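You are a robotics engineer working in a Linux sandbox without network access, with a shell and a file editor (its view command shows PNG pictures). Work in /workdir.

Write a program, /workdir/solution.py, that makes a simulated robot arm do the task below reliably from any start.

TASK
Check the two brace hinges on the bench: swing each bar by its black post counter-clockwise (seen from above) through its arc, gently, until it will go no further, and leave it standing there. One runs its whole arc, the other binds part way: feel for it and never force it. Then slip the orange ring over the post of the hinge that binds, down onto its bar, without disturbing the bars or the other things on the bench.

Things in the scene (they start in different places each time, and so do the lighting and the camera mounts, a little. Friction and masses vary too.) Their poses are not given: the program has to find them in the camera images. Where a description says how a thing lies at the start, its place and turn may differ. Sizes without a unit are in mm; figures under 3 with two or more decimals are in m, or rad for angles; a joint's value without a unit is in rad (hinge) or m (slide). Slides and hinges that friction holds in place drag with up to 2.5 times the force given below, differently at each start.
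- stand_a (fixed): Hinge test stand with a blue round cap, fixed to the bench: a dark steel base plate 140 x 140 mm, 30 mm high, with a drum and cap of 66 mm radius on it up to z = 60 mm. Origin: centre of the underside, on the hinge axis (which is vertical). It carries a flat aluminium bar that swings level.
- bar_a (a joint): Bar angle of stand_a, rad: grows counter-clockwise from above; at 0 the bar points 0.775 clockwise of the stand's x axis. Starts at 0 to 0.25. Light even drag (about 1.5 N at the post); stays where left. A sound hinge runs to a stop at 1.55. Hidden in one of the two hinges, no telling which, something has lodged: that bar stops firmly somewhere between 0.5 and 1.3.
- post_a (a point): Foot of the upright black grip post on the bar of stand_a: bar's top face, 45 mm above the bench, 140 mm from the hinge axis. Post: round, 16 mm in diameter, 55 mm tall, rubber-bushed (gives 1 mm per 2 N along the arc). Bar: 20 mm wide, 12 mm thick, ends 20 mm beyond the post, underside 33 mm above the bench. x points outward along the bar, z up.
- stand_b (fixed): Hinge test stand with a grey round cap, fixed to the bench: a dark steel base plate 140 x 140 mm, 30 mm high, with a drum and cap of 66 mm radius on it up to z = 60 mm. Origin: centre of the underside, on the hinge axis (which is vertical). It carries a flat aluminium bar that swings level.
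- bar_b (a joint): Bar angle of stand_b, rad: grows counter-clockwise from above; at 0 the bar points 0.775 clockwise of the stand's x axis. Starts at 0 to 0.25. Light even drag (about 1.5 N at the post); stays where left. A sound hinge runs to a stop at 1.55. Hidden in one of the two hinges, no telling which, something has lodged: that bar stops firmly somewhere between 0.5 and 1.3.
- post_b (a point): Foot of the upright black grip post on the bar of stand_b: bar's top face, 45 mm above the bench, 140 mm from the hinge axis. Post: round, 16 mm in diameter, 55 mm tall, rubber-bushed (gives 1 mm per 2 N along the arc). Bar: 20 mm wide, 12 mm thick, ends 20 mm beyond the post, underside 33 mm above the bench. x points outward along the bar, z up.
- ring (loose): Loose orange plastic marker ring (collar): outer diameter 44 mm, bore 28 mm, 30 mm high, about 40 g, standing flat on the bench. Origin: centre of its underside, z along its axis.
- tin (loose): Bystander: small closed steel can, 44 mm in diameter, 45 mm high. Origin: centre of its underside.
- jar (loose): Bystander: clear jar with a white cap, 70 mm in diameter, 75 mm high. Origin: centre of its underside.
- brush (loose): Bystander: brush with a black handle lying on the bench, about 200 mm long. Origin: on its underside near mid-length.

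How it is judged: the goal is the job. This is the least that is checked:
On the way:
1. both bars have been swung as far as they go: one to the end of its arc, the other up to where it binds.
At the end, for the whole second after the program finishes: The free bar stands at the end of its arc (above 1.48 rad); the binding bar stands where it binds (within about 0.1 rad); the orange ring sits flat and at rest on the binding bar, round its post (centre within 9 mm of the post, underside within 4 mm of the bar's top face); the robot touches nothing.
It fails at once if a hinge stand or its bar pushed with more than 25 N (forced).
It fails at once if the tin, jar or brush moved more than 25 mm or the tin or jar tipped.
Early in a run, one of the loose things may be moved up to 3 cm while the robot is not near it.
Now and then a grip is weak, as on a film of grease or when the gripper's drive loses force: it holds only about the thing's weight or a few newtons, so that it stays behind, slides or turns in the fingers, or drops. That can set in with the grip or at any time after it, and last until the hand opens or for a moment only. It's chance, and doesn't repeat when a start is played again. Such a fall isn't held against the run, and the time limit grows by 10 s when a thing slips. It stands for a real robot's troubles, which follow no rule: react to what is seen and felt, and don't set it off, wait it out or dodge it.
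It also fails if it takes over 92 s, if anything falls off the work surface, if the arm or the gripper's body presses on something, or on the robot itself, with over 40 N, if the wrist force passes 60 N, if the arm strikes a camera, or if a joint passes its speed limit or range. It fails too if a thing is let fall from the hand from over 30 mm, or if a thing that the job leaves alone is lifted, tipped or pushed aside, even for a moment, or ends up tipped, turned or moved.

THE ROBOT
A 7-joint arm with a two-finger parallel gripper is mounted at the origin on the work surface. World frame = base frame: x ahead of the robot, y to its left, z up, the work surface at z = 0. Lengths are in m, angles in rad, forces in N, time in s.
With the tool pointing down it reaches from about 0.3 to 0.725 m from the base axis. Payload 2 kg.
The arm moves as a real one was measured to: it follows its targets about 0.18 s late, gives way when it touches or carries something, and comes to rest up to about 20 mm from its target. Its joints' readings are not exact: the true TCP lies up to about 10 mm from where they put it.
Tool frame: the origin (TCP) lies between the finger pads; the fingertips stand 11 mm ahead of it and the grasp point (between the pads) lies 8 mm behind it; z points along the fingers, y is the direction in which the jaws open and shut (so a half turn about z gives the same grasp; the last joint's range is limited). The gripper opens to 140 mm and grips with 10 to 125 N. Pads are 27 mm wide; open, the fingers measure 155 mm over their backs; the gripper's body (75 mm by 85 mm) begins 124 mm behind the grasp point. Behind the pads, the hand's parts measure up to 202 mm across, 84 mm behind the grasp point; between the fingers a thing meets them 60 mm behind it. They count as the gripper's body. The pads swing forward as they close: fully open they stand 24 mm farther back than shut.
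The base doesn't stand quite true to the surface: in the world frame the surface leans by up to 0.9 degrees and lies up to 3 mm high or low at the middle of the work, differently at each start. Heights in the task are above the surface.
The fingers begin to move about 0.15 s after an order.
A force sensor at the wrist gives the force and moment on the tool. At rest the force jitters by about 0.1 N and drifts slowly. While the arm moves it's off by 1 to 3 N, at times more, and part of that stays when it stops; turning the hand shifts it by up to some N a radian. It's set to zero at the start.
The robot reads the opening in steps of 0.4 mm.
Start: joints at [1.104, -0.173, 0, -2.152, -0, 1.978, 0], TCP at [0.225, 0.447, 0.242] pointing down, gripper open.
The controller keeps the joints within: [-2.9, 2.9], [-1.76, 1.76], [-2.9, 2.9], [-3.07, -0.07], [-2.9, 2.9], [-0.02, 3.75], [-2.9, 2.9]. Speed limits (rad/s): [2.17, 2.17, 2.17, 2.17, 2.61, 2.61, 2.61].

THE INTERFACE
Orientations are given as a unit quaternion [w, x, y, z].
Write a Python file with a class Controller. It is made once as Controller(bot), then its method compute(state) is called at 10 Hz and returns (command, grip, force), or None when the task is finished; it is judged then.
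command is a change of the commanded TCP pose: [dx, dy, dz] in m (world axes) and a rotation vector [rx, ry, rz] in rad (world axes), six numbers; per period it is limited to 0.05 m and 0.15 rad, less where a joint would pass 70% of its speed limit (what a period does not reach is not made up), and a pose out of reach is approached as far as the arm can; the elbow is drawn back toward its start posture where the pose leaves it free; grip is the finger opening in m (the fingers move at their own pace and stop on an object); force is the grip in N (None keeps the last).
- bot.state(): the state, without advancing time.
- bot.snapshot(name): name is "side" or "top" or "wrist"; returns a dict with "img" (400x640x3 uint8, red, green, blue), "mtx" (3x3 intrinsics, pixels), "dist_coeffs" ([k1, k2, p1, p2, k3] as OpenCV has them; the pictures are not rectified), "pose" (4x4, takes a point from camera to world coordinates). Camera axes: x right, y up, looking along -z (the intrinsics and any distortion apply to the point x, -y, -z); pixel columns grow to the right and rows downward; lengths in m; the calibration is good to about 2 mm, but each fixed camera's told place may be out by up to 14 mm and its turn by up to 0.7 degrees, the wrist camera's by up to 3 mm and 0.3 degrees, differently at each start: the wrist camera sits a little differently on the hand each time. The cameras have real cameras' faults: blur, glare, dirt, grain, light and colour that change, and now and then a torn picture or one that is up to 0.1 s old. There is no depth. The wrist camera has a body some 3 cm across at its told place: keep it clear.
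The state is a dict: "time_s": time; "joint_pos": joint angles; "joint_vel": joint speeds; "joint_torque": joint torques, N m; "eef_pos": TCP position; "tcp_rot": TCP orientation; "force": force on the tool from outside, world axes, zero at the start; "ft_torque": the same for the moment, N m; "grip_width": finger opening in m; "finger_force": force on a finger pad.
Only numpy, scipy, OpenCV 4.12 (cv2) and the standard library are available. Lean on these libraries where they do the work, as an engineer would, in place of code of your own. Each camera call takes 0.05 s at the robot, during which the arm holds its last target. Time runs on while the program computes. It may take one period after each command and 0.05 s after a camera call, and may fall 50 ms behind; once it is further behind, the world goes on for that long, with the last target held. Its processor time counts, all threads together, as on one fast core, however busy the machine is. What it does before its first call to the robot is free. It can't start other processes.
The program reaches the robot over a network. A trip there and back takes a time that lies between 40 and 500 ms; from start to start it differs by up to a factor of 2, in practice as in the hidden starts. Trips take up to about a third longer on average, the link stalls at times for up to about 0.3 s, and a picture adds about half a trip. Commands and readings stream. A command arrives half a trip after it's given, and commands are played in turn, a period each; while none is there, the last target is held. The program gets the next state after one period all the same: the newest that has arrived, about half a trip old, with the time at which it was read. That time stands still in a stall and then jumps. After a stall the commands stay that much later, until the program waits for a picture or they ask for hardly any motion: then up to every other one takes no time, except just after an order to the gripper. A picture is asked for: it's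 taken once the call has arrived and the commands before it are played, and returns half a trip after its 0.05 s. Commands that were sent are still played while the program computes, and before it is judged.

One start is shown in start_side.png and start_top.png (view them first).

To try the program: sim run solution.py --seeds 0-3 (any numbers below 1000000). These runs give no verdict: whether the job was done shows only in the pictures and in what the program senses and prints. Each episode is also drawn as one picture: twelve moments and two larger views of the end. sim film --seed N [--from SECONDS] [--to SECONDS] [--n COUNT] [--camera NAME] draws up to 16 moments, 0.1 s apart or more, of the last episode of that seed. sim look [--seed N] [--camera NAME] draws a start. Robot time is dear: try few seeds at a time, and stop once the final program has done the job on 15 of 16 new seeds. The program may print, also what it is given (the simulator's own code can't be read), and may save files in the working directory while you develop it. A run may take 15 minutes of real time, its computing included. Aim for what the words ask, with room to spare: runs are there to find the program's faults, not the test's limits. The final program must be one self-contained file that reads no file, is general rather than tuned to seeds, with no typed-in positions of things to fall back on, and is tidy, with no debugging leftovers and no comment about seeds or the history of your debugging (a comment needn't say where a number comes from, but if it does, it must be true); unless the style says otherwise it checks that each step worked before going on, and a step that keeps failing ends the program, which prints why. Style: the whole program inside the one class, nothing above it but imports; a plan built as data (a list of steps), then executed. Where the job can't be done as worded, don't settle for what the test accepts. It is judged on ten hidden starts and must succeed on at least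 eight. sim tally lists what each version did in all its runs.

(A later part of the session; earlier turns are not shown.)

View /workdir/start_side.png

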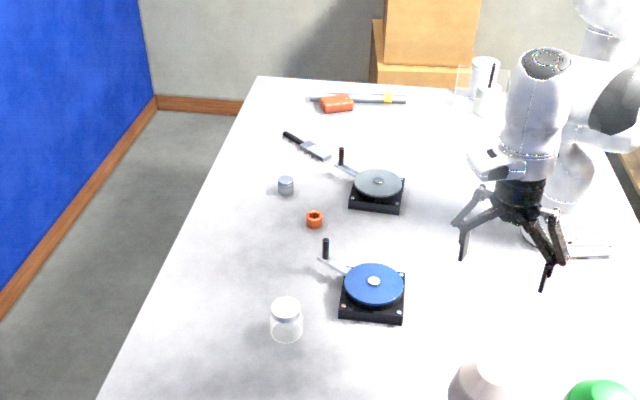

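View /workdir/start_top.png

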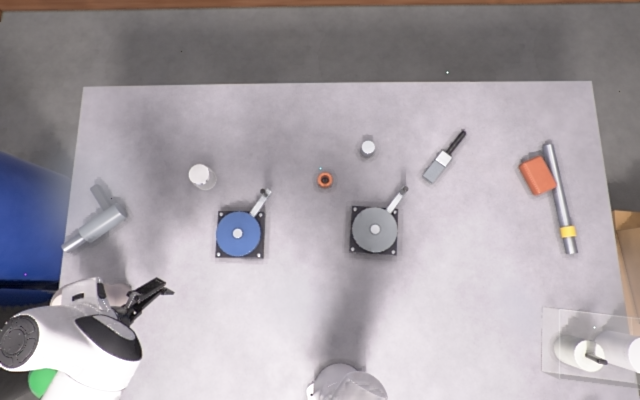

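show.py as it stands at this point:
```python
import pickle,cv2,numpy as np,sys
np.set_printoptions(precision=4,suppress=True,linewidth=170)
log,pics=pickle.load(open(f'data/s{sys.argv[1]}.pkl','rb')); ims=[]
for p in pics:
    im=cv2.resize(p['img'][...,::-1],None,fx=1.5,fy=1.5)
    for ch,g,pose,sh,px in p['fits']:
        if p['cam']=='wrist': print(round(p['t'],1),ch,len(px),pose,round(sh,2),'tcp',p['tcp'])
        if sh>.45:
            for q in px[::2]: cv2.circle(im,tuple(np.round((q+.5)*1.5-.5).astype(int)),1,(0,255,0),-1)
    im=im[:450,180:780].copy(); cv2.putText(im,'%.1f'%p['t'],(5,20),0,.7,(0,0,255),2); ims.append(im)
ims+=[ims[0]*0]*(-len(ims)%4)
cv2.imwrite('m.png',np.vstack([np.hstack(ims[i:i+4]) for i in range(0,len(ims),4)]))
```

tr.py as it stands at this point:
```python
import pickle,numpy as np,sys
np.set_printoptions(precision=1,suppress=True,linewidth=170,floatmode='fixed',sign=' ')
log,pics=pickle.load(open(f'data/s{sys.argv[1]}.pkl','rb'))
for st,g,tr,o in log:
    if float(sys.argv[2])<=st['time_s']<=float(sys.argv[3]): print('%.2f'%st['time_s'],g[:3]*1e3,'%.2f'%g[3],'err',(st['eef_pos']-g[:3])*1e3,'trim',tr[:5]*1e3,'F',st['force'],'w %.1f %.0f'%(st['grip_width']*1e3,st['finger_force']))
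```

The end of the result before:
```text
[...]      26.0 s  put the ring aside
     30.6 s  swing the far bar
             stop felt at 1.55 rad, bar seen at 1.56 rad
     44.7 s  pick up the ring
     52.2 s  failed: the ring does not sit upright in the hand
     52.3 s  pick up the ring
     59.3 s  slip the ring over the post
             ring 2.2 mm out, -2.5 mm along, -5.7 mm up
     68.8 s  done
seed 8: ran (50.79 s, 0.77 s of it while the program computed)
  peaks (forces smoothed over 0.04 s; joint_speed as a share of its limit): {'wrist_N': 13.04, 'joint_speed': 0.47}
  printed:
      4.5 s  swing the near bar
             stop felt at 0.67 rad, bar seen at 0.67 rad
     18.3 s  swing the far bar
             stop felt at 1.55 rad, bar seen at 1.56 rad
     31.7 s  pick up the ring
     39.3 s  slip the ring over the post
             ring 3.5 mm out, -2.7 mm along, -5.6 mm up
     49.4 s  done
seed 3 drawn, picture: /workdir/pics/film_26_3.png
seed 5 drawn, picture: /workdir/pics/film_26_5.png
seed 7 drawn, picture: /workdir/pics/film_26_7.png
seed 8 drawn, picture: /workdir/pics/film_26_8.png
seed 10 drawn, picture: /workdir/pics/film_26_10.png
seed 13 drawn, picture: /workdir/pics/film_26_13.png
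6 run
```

```bash
cd /workdir; python3 show.py 5 | tail -12; cp m.png m4.png; python3 show.py 7 | tail -18; python3 tr.py 5 43 52 | awk 'NR%2' | cut -c1-150;  python3 tr.py 7 49 53 | awk 'NR%2' | cut -c1-150; python3 tr.py 13 56 66 | awk 'NR%3==0' | cut -c1-150
```

View /workdir/m4.png

View /workdir/m.png

```text
33.9 dark 172 [ 0.5206 -0.2007 -0.0025 -0.1428] 0.61 tcp [ 0.6514 -0.1289  0.209 ]
33.9 dark 172 [ 0.5232 -0.1992  0.0007 -0.0319] 0.46 tcp [ 0.6514 -0.1289  0.209 ]
33.9 dark 24 [ 0.6275 -0.1151  0.0391 -0.    ] 1.0 tcp [ 0.6514 -0.1289  0.209 ]
35.8 orange 40 [ 0.6317  0.0441 -0.0027 -0.0001] 1.0 tcp [0.6725 0.0443 0.1402]
42.1 orange 44 [ 0.6375  0.0477  0.1155 -0.0006] 0.93 tcp [0.638  0.047  0.1382]
44.2 orange 44 [ 0.7582  0.2058  0.1461 -0.0003] 0.89 tcp [0.7597 0.2047 0.1687]
44.2 dark 24 [ 0.7319  0.2515  0.0437 -0.    ] 0.96 tcp [0.7597 0.2047 0.1687]
49.3 orange 44 [ 0.7354  0.2518  0.0413 -0.0001] 0.93 tcp [0.7366 0.2515 0.0649]
52.5 dark 172 [ 0.596   0.23   -0.0008 -0.2201] 0.85 tcp [0.6718 0.2078 0.2156]
52.5 dark 172 [ 0.6004  0.2322  0.0043 -0.2857] 0.47 tcp [0.6718 0.2078 0.2156]
52.5 dark 172 [ 0.6012  0.2231  0.0048 -0.1172] 0.4 tcp [0.6718 0.2078 0.2156]
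52.5 orange 46 [0.7414 0.2519 0.039  0.    ] 1.0 tcp [0.6718 0.2078 0.2156]
18.0 dark 24 [ 0.5193 -0.3533  0.039   0.    ] 1.0 tcp [ 0.5125 -0.3604  0.2154]
18.0 orange 46 [ 0.5459 -0.1271 -0.0079  0.0001] 0.98 tcp [ 0.5125 -0.3604  0.2154]
20.1 orange 40 [ 0.5513 -0.1247 -0.0039 -0.0001] 1.0 tcp [ 0.5936 -0.1342  0.1394]
26.0 orange 44 [ 0.558  -0.13    0.1155 -0.    ] 0.93 tcp [ 0.5568 -0.1287  0.1369]
44.7 dark 172 [ 0.4265 -0.2508 -0.0017 -0.1264] 0.72 tcp [ 0.5559 -0.1837  0.2103]
44.7 dark 172 [ 0.4295 -0.2522  0.0026 -0.1675] 0.51 tcp [ 0.5559 -0.1837  0.2103]
44.7 dark 172 [ 0.4205 -0.2436  0.0002 -0.0031] 0.35 tcp [ 0.5559 -0.1837  0.2103]
44.7 dark 24 [ 0.5364 -0.1653  0.0432  0.    ] 1.0 tcp [ 0.5559 -0.1837  0.2103]
46.4 orange 40 [ 0.4432 -0.0539 -0.0015 -0.    ] 1.0 tcp [ 0.495  -0.0574  0.1401]
53.6 orange 40 [ 0.4437 -0.0588 -0.0016 -0.0001] 1.0 tcp [ 0.4953 -0.0617  0.1387]
59.3 orange 44 [ 0.4495 -0.0612  0.1145  0.0002] 0.91 tcp [ 0.4495 -0.0597  0.1394]
61.3 orange 44 [ 0.619   0.1176  0.1446 -0.0001] 0.84 tcp [0.6197 0.1187 0.168 ]
61.3 dark 24 [0.5986 0.1652 0.0429 0.    ] 1.0 tcp [0.6197 0.1187 0.168 ]
66.3 orange 44 [0.5996 0.165  0.0449 0.0001] 0.84 tcp [0.6007 0.1663 0.0674]
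68.8 dark 156 [ 0.4616  0.1563 -0.002   0.173 ] 0.85 tcp [0.6192 0.1442 0.2139]
68.8 dark 156 [ 0.464   0.1551 -0.0002  0.1403] 0.67 tcp [0.6192 0.1442 0.2139]
68.8 dark 156 [0.4648 0.1546 0.0007 0.2207] 0.56 tcp [0.6192 0.1442 0.2139]
68.8 orange 42 [ 0.6038  0.162   0.0373 -0.    ] 1.0 tcp [0.6192 0.1442 0.2139]
43.03 [ 748.0  192.8  169.4] 0.12 err [-53.0 -52.7  -7.3] trim [ 0.0  0.1  0.0] F [ 4.1  0.5  0.0] w 43.1 30
43.22 [ 757.4  204.7  171.5] 0.16 err [-37.7 -31.0  -3.5] trim [ 0.0  0.1  0.0] F [ 2.0  1.1  1.1] w 43.1 30
43.42 [ 757.4  204.7  171.5] 0.16 err [-21.9  -6.4  -7.3] trim [ 0.0  0.1  0.0] F [ 0.6  0.4 -1.9] w 43.1 30
43.63 [ 757.4  204.7  171.5] 0.16 err [-4.5  2.8 -6.9] trim [ 0.0  0.1  0.0] F [ 2.1 -0.3 -1.1] w 43.1 30
43.83 [ 757.4  204.7  171.5] 0.16 err [ 0.5  2.3 -5.1] trim [ 0.0  0.1  0.0] F [ 1.8 -0.1 -0.4] w 43.1 30
44.03 [ 756.0  207.2  170.7] 0.16 err [ 3.2 -1.4 -2.3] trim [ 0.0  0.1  0.0] F [ 1.2 -0.1 -0.1] w 43.1 30
44.37 [ 747.9  222.7  165.5] 0.16 err [ 11.9 -18.2   3.0] trim [ 0.0  0.1  0.0] F [ 1.5 -1.1 -0.3] w 43.1 30
44.57 [ 738.2  241.4  159.3] 0.16 err [ 19.1 -31.0   7.5] trim [ 0.0  0.1  0.0] F [ 2.3 -1.5  0.1] w 43.1 30
44.76 [ 733.4  250.4  156.3] 0.16 err [ 18.5 -23.0   1.4] trim [ 0.0  0.1  0.0] F [ 3.3 -1.7 -1.1] w 43.1 30
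44.98 [ 733.4  250.4  150.3] 0.16 err [ 9.5 -2.7 -0.0] trim [ 0.0  0.1  0.0] F [ 0.6  0.4 -0.8] w 43.1 30
45.17 [ 733.4  250.4  144.3] 0.16 err [ 5.0  1.8  4.2] trim [ 0.0  0.1  0.0] F [ 1.0  0.1  0.3] w 43.1 30
45.38 [ 733.4  250.4  138.3] 0.16 err [ 5.0 -1.2  5.0] trim [-2.0  0.2  0.0] F [ 2.5 -0.8  0.7] w 43.1 30
45.58 [ 733.4  250.4  132.3] 0.16 err [ 4.9 -1.5  3.6] trim [-4.0  0.9  0.0] F [ 1.7 -0.2 -0.8] w 43.1 30
45.70 [ 733.4  250.4  126.3] 0.16 err [ 4.2 -1.1  5.4] trim [-5.7  1.3  0.0] F [ 1.7 -1.0 -0.9] w 43.1 30
45.98 [ 733.4  250.4  121.3] 0.16 err [ 1.7 -0.5  2.8] trim [-6.6  1.5  0.0] F [ 1.4  0.1 -0.4] w 43.1 30
46.17 [ 733.4  250.4  115.3] 0.16 err [-0.1 -0.1  3.7] trim [-6.7  1.6  0.0] F [ 1.7  0.0 -0.4] w 43.1 30
46.38 [ 733.4  250.4  109.3] 0.16 err [-1.3 -0.1  4.2] trim [-6.3  1.6  0.0] F [ 0.9 -0.6  0.1] w 43.1 30
46.57 [ 733.4  250.4  103.3] 0.16 err [-1.9 -0.4  4.6] trim [-5.5  1.8  0.0] F [ 2.0 -0.0 -0.1] w 43.1 30
46.77 [ 733.4  250.4   97.3] 0.16 err [-2.6 -0.9  5.4] trim [-4.6  2.1  0.0] F [ 2.0 -0.2  0.0] w 43.1 30
46.98 [ 733.4  250.4   91.3] 0.16 err [-3.2 -1.3  7.0] trim [-3.4  2.5  0.0] F [ 1.7 -0.3 -0.3] w 43.1 30
47.17 [ 733.4  250.4   85.3] 0.16 err [-3.9 -1.6  9.1] trim [-1.9  3.1  0.0] F [ 1.7 -0.2 -0.8] w 43.1 30
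47.38 [ 733.4  250.4   79.3] 0.16 err [-4.2 -1.6 10.7] trim [-0.2  3.8  0.0] F [ 1.6  0.3 -0.5] w 43.1 30
47.54 [ 733.4  250.4   73.3] 0.16 err [-3.7 -1.4 11.6] trim [ 1.3  4.4  0.0] F [ 1.5  0.2  0.1] w 43.1 30
47.77 [ 733.4  250.4   68.8] 0.16 err [-3.4 -1.2  8.0] trim [ 2.7  4.9  0.0] F [ 2.0 -0.5 -0.3] w 43.1 30
47.97 [ 733.4  250.4   65.8] 0.16 err [-3.1 -1.1  5.1] trim [ 4.0  5.3  0.0] F [ 1.6 -0.1 -0.3] w 43.1 30
48.17 [ 733.4  250.4   62.8] 0.16 err [-3.2 -1.1  3.4] trim [ 5.2  5.8  0.0] F [ 1.6 -0.2 -0.6] w 43.1 30
48.37 [ 733.4  250.4   59.8] 0.16 err [-2.7 -0.9  5.2] trim [ 6.4  6.2  0.0] F [ 1.4 -0.6 -0.1] w 43.1 30
48.57 [ 733.4  250.4   56.8] 0.16 err [-1.1 -0.4  8.0] trim [ 7.1  6.4  0.0] F [ 0.6 -0.9  2.7] w 43.1 30
48.77 [ 733.4  250.4   64.7] 0.16 err [ 0.8  0.3  0.0] trim [ 7.1  6.4  0.0] F [ 0.4 -1.0  3.9] w 43.1 30
48.97 [ 733.4  250.4   64.7] 0.16 err [ 1.8  0.6  0.1] trim [ 7.1  6.4  0.0] F [ 0.8 -0.9  2.3] w 43.1 30
49.17 [ 733.4  250.4   64.7] 0.16 err [ 2.8  1.0  0.2] trim [ 7.1  6.4  0.0] F [ 1.4 -0.3  0.7] w 43.1 30
49.50 [ 733.4  250.4   64.7] 0.16 err [ 3.3  1.1  0.2] trim [ 7.1  6.4  0.0] F [ 1.2 -0.9  0.8] w 43.1 30
49.71 [ 733.4  250.4   64.7] 0.16 err [ 3.0  1.1 -0.8] trim [ 7.1  6.4  0.0] F [ 1.4 -0.1  0.2] w 80.0 0
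49.91 [ 733.4  250.4   68.1] 0.16 err [ 2.9  1.1 -4.6] trim [ 7.1  6.4  0.0] F [ 1.3 -0.3  0.1] w 80.0 0
50.12 [ 733.4  250.4   89.7] 0.16 err [  3.2   1.2 -25.9] trim [ 7.1  6.4  0.0] F [ 0.8 -0.1  0.0] w 80.0 0
50.31 [ 733.4  250.4  118.7] 0.16 err [  7.5   2.6 -48.9] trim [ 7.1  6.4  0.0] F [ 1.0  0.2 -1.4] w 80.0 0
50.52 [ 733.4  250.4  140.4] 0.16 err [ 11.0   3.5 -49.0] trim [ 7.1  6.4  0.0] F [ 1.0  0.6 -1.3] w 80.0 0
50.71 [ 731.2  249.0  146.4] 0.16 err [ 14.3   5.3 -27.2] trim [ 4.9  4.5  0.0] F [ 1.0  0.3 -0.2] w 80.0 0
50.90 [ 716.5  239.7  163.2] 0.16 err [ 29.8  15.0 -25.2] trim [ 2.4  2.2  0.0] F [ 1.4 -0.9  1.2] w 80.0 0
51.05 [ 695.3  226.4  187.5] 0.16 err [ 51.1  27.7 -45.4] trim [ 1.2  1.1  0.0] F [ 1.9 -0.5 -0.1] w 110.5 0
51.31 [ 676.3  214.4  209.3] 0.16 err [ 54.2  27.7 -48.7] trim [ 0.6  0.5  0.0] F [ 0.5  0.1 -0.1] w 139.9 0
51.52 [ 668.0  209.2  218.8] 0.16 err [ 42.5  20.0 -31.0] trim [ 0.3  0.3  0.0] F [ 1.7  0.3 -1.3] w 139.9 0
51.72 [ 668.0  209.2  218.8] 0.16 err [21.2  6.6 -7.6] trim [ 0.3  0.3  0.0] F [ 0.6 -0.6  0.9] w 139.9 0
51.90 [ 668.0  209.2  218.8] 0.16 err [ 8.5  0.1  2.2] trim [ 0.3  0.3  0.0] F [ 0.9 -0.1 -0.1] w 139.9 0
49.06 [443.2 -53.9  18.5] -0.11 err [  0.3   1.2  11.9] trim [ 1.4  1.3 -0.0] F [-0.3 -2.0 -0.5] w 67.8 0
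49.25 [443.2 -53.9  16.5] -0.11 err [ 0.3  0.9  8.1] trim [ 1.3  0.9 -0.0] F [-0.4 -1.7 -0.3] w 67.8 0
49.46 [443.2 -53.9  16.5] -0.11 err [ 0.4  0.6  3.6] trim [ 1.1  0.6 -0.0] F [-0.4 -2.1  0.4] w 67.8 0
49.66 [443.2 -53.9  16.5] -0.11 err [ 0.1  0.3  1.2] trim [ 1.0  0.5 -0.0] F [ 0.0 -1.6 -0.3] w 67.8 0
49.85 [443.2 -53.9  16.5] -0.11 err [ 0.0  0.1  1.1] trim [ 1.0  0.5 -0.0] F [-0.1 -2.0 -0.3] w 67.8 0
50.07 [443.2 -53.9  16.5] -0.11 err [ 0.9 -0.1  1.7] trim [ 1.0  0.5 -0.0] F [-0.1 -2.3  0.0] w 42.7 30
50.26 [443.2 -53.9  16.5] -0.11 err [ 0.6 -0.1  1.5] trim [ 1.0  0.5 -0.0] F [-0.1 -1.8 -0.2] w 42.3 16
50.45 [443.2 -53.9  26.5] -0.11 err [ 0.5 -0.1 -8.6] trim [ 1.0  0.5 -0.0] F [-0.3 -1.6 -0.1] w 42.7 2
50.66 [443.2 -53.9  36.5] -0.11 err [  0.5  -0.1 -18.6] trim [ 1.0  0.5 -0.0] F [-0.1 -1.9 -0.0] w 42.7 2
50.86 [443.2 -53.9  50.0] -0.11 err [  2.2  -0.3 -29.8] trim [ 1.0  0.5 -0.0] F [-0.9 -2.0 -0.3] w 42.7 2
51.07 [443.2 -53.9  81.1] -0.11 err [  6.1  -0.9 -52.2] trim [ 1.0  0.5 -0.0] F [-0.1 -2.3 -1.1] w 42.7 2
51.27 [443.2 -53.9 115.7] -0.11 err [  4.6  -1.0 -72.6] trim [ 1.0  0.5 -0.0] F [-0.6 -1.8 -1.0] w 41.6 0
51.47 [443.2 -53.9 139.8] -0.11 err [  5.8  -1.5 -65.5] trim [ 1.0  0.5 -0.0] F [-1.3 -0.9  0.0] w 0.0 0
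51.67 [443.2 -53.9 143.5] -0.11 err [  6.9  -2.0 -32.0] trim [ 1.0  0.5 -0.0] F [-0.8 -1.9  0.4] w 0.0 0
51.87 [443.2 -53.9 143.5] -0.11 err [ 6.7 -2.1 -7.4] trim [ 1.0  0.5 -0.0] F [-0.2 -2.1  0.6] w 0.0 0
52.06 [443.2 -53.9 145.0] -0.11 err [ 6.2 -2.0 -4.7] trim [ 1.0  0.5 -0.0] F [-0.2 -1.9 -0.5] w 0.0 0
52.42 [456.0 -55.5 144.5] -0.11 err [-7.0 -0.5 -4.3] trim [ 0.5  0.3 -0.0] F [-0.2 -2.0 -0.1] w 0.0 0
52.62 [479.9 -58.4 143.6] -0.12 err [-30.1   2.4  -2.8] trim [ 0.2  0.1 -0.0] F [-1.2 -1.7 -0.3] w 22.3 0
52.83 [492.8 -59.9 143.1] -0.12 err [-30.8   2.4   1.1] trim [ 0.1  0.1 -0.0] F [-1.0 -2.4 -0.6] w 67.4 0
56.29 [462.7 -57.4 152.9] 0.73 err [-56.5  56.2  -9.1] trim [ 0.2 -0.2  0.0] F [-0.7  0.5 -2.1] w 41.6 30
56.59 [ 536.3 -129.2  160.4] 0.36 err [-88.7  85.2  -5.4] trim [ 0.1 -0.1  0.0] F [ 0.1  2.8 -1.0] w 41.6 30
56.88 [ 605.8 -197.0  167.5] 0.00 err [-92.9  85.5  -4.1] trim [ 0.0 -0.0  0.0] F [-0.6  0.9  0.9] w 41.6 30
57.18 [ 647.0 -237.1  171.7] -0.21 err [-64.1  53.5  -2.8] trim [ 0.0 -0.0  0.0] F [ 1.7  2.2 -1.5] w 41.6 30
57.49 [ 650.2 -240.3  172.1] -0.22 err [-15.5   7.1  -3.2] trim [ 0.0 -0.0  0.0] F [ 2.7  1.7  2.1] w 41.6 30
57.78 [ 650.2 -240.3  172.1] -0.22 err [-0.3 -4.1 -6.5] trim [ 0.0 -0.0  0.0] F [ 2.4  1.3 -0.8] w 41.6 30
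58.08 [ 650.2 -240.3  172.1] -0.22 err [ 1.5 -2.4 -4.6] trim [ 0.0 -0.0  0.0] F [ 1.6  1.5 -0.5] w 41.6 30
58.39 [ 650.2 -240.3  172.1] -0.22 err [ 1.9 -1.4 -4.9] trim [ 0.0 -0.0  0.0] F [ 1.6  1.4 -0.5] w 41.6 30
58.69 [ 650.2 -240.3  172.1] -0.22 err [ 2.4 -0.1 -5.0] trim [ 0.0 -0.0  0.0] F [ 1.5  1.2 -0.1] w 41.6 30
58.98 [ 650.2 -240.3  172.1] -0.22 err [ 2.9  0.9 -5.1] trim [ 0.0 -0.0  0.0] F [ 1.5  1.3 -0.4] w 41.6 30
59.44 [ 649.3 -229.8  169.3] -0.22 err [ 4.0 -9.2 -2.4] trim [ 0.0 -0.0  0.0] F [ 1.8  1.5 -0.5] w 41.6 30
59.74 [ 646.6 -197.7  160.8] -0.22 err [  8.6 -35.8   5.8] trim [ 0.0 -0.0  0.0] F [ 1.9  0.4  0.4] w 41.6 30
60.04 [ 645.7 -187.1  155.0] -0.22 err [  9.0 -17.1   1.5] trim [ 0.0 -0.0  0.0] F [ 2.1  1.0 -0.4] w 41.6 30
60.34 [ 645.7 -187.1  146.0] -0.22 err [ 6.4  1.4  4.9] trim [ 0.0 -0.0  0.0] F [ 1.5  1.9  0.0] w 41.6 30
60.64 [ 645.7 -187.1  137.0] -0.22 err [ 4.4  1.5  6.8] trim [-3.0 -0.9  0.0] F [ 2.2  2.0  0.1] w 41.6 30
60.95 [ 645.7 -187.1  128.0] -0.22 err [ 1.8  1.5  6.6] trim [-4.8 -1.8  0.0] F [ 2.1  1.4 -0.4] w 41.6 30
61.25 [ 645.7 -187.1  119.0] -0.22 err [-1.1  0.4  7.1] trim [-4.7 -2.2  0.0] F [ 1.9  1.4  0.1] w 41.6 30
61.52 [ 645.7 -187.1  110.0] -0.22 err [-3.2 -0.0  9.6] trim [-3.2 -2.3  0.0] F [ 1.3  1.3 -0.1] w 41.6 30
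61.84 [ 645.7 -187.1  101.0] -0.22 err [-3.3 -0.1 12.1] trim [-1.2 -2.2  0.0] F [ 2.5  1.1 -0.4] w 41.6 30
62.15 [ 645.7 -187.1   92.0] -0.22 err [-2.6 -0.0 11.0] trim [ 0.6 -2.2  0.0] F [ 2.1  1.4  0.2] w 41.6 30
62.44 [ 645.7 -187.1   83.0] -0.22 err [-0.9  0.1 11.0] trim [ 1.5 -2.2  0.0] F [ 1.3  1.7 -0.4] w 41.6 30
62.74 [ 645.7 -187.1   74.0] -0.22 err [ 0.5 -0.0 11.1] trim [ 1.4 -2.2  0.0] F [ 1.3  1.0 -0.5] w 41.6 30
63.03 [ 645.7 -187.1   69.5] -0.22 err [ 0.8 -0.2  6.8] trim [ 1.0 -2.1  0.0] F [ 2.0  1.5 -0.4] w 41.6 30
63.34 [ 645.7 -187.1   65.0] -0.22 err [ 0.4 -0.2  5.2] trim [ 0.7 -2.0  0.0] F [ 1.9  1.8 -0.4] w 41.6 30
63.65 [ 645.7 -187.1   60.5] -0.22 err [ 0.1 -0.1  5.7] trim [ 0.6 -1.9  0.0] F [ 1.6  1.1 -0.6] w 41.6 30
63.95 [ 645.7 -187.1   58.0] -0.22 err [ 0.3 -0.1  5.9] trim [ 0.6 -1.9  0.0] F [ 0.7  1.7  2.1] w 41.6 30
64.25 [ 645.7 -187.1   58.0] -0.22 err [ 0.5 -0.2  5.8] trim [ 0.3 -1.8  0.0] F [ 0.8  2.0  3.1] w 41.6 30
64.37 [ 645.7 -187.1   58.0] -0.22 err [ 0.5 -0.2  5.8] trim [ 0.3 -1.8  0.0] F [ 0.6  1.9  3.1] w 41.6 30
65.14 [ 645.7 -187.1   58.0] -0.22 err [ 0.5 -0.2  5.8] trim [ 0.3 -1.8  0.0] F [ 0.8  1.8  3.2] w 41.6 30
65.43 [ 645.7 -187.1   58.0] -0.22 err [-0.3  0.1  1.0] trim [ 0.3 -1.8  0.0] F [ 1.9  1.4  0.3] w 80.0 0
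65.73 [ 645.7 -187.1   85.3] -0.22 err [ -0.3   0.1 -26.8] trim [ 0.3 -1.8  0.0] F [ 1.4  1.5  0.7] w 80.0 0
```

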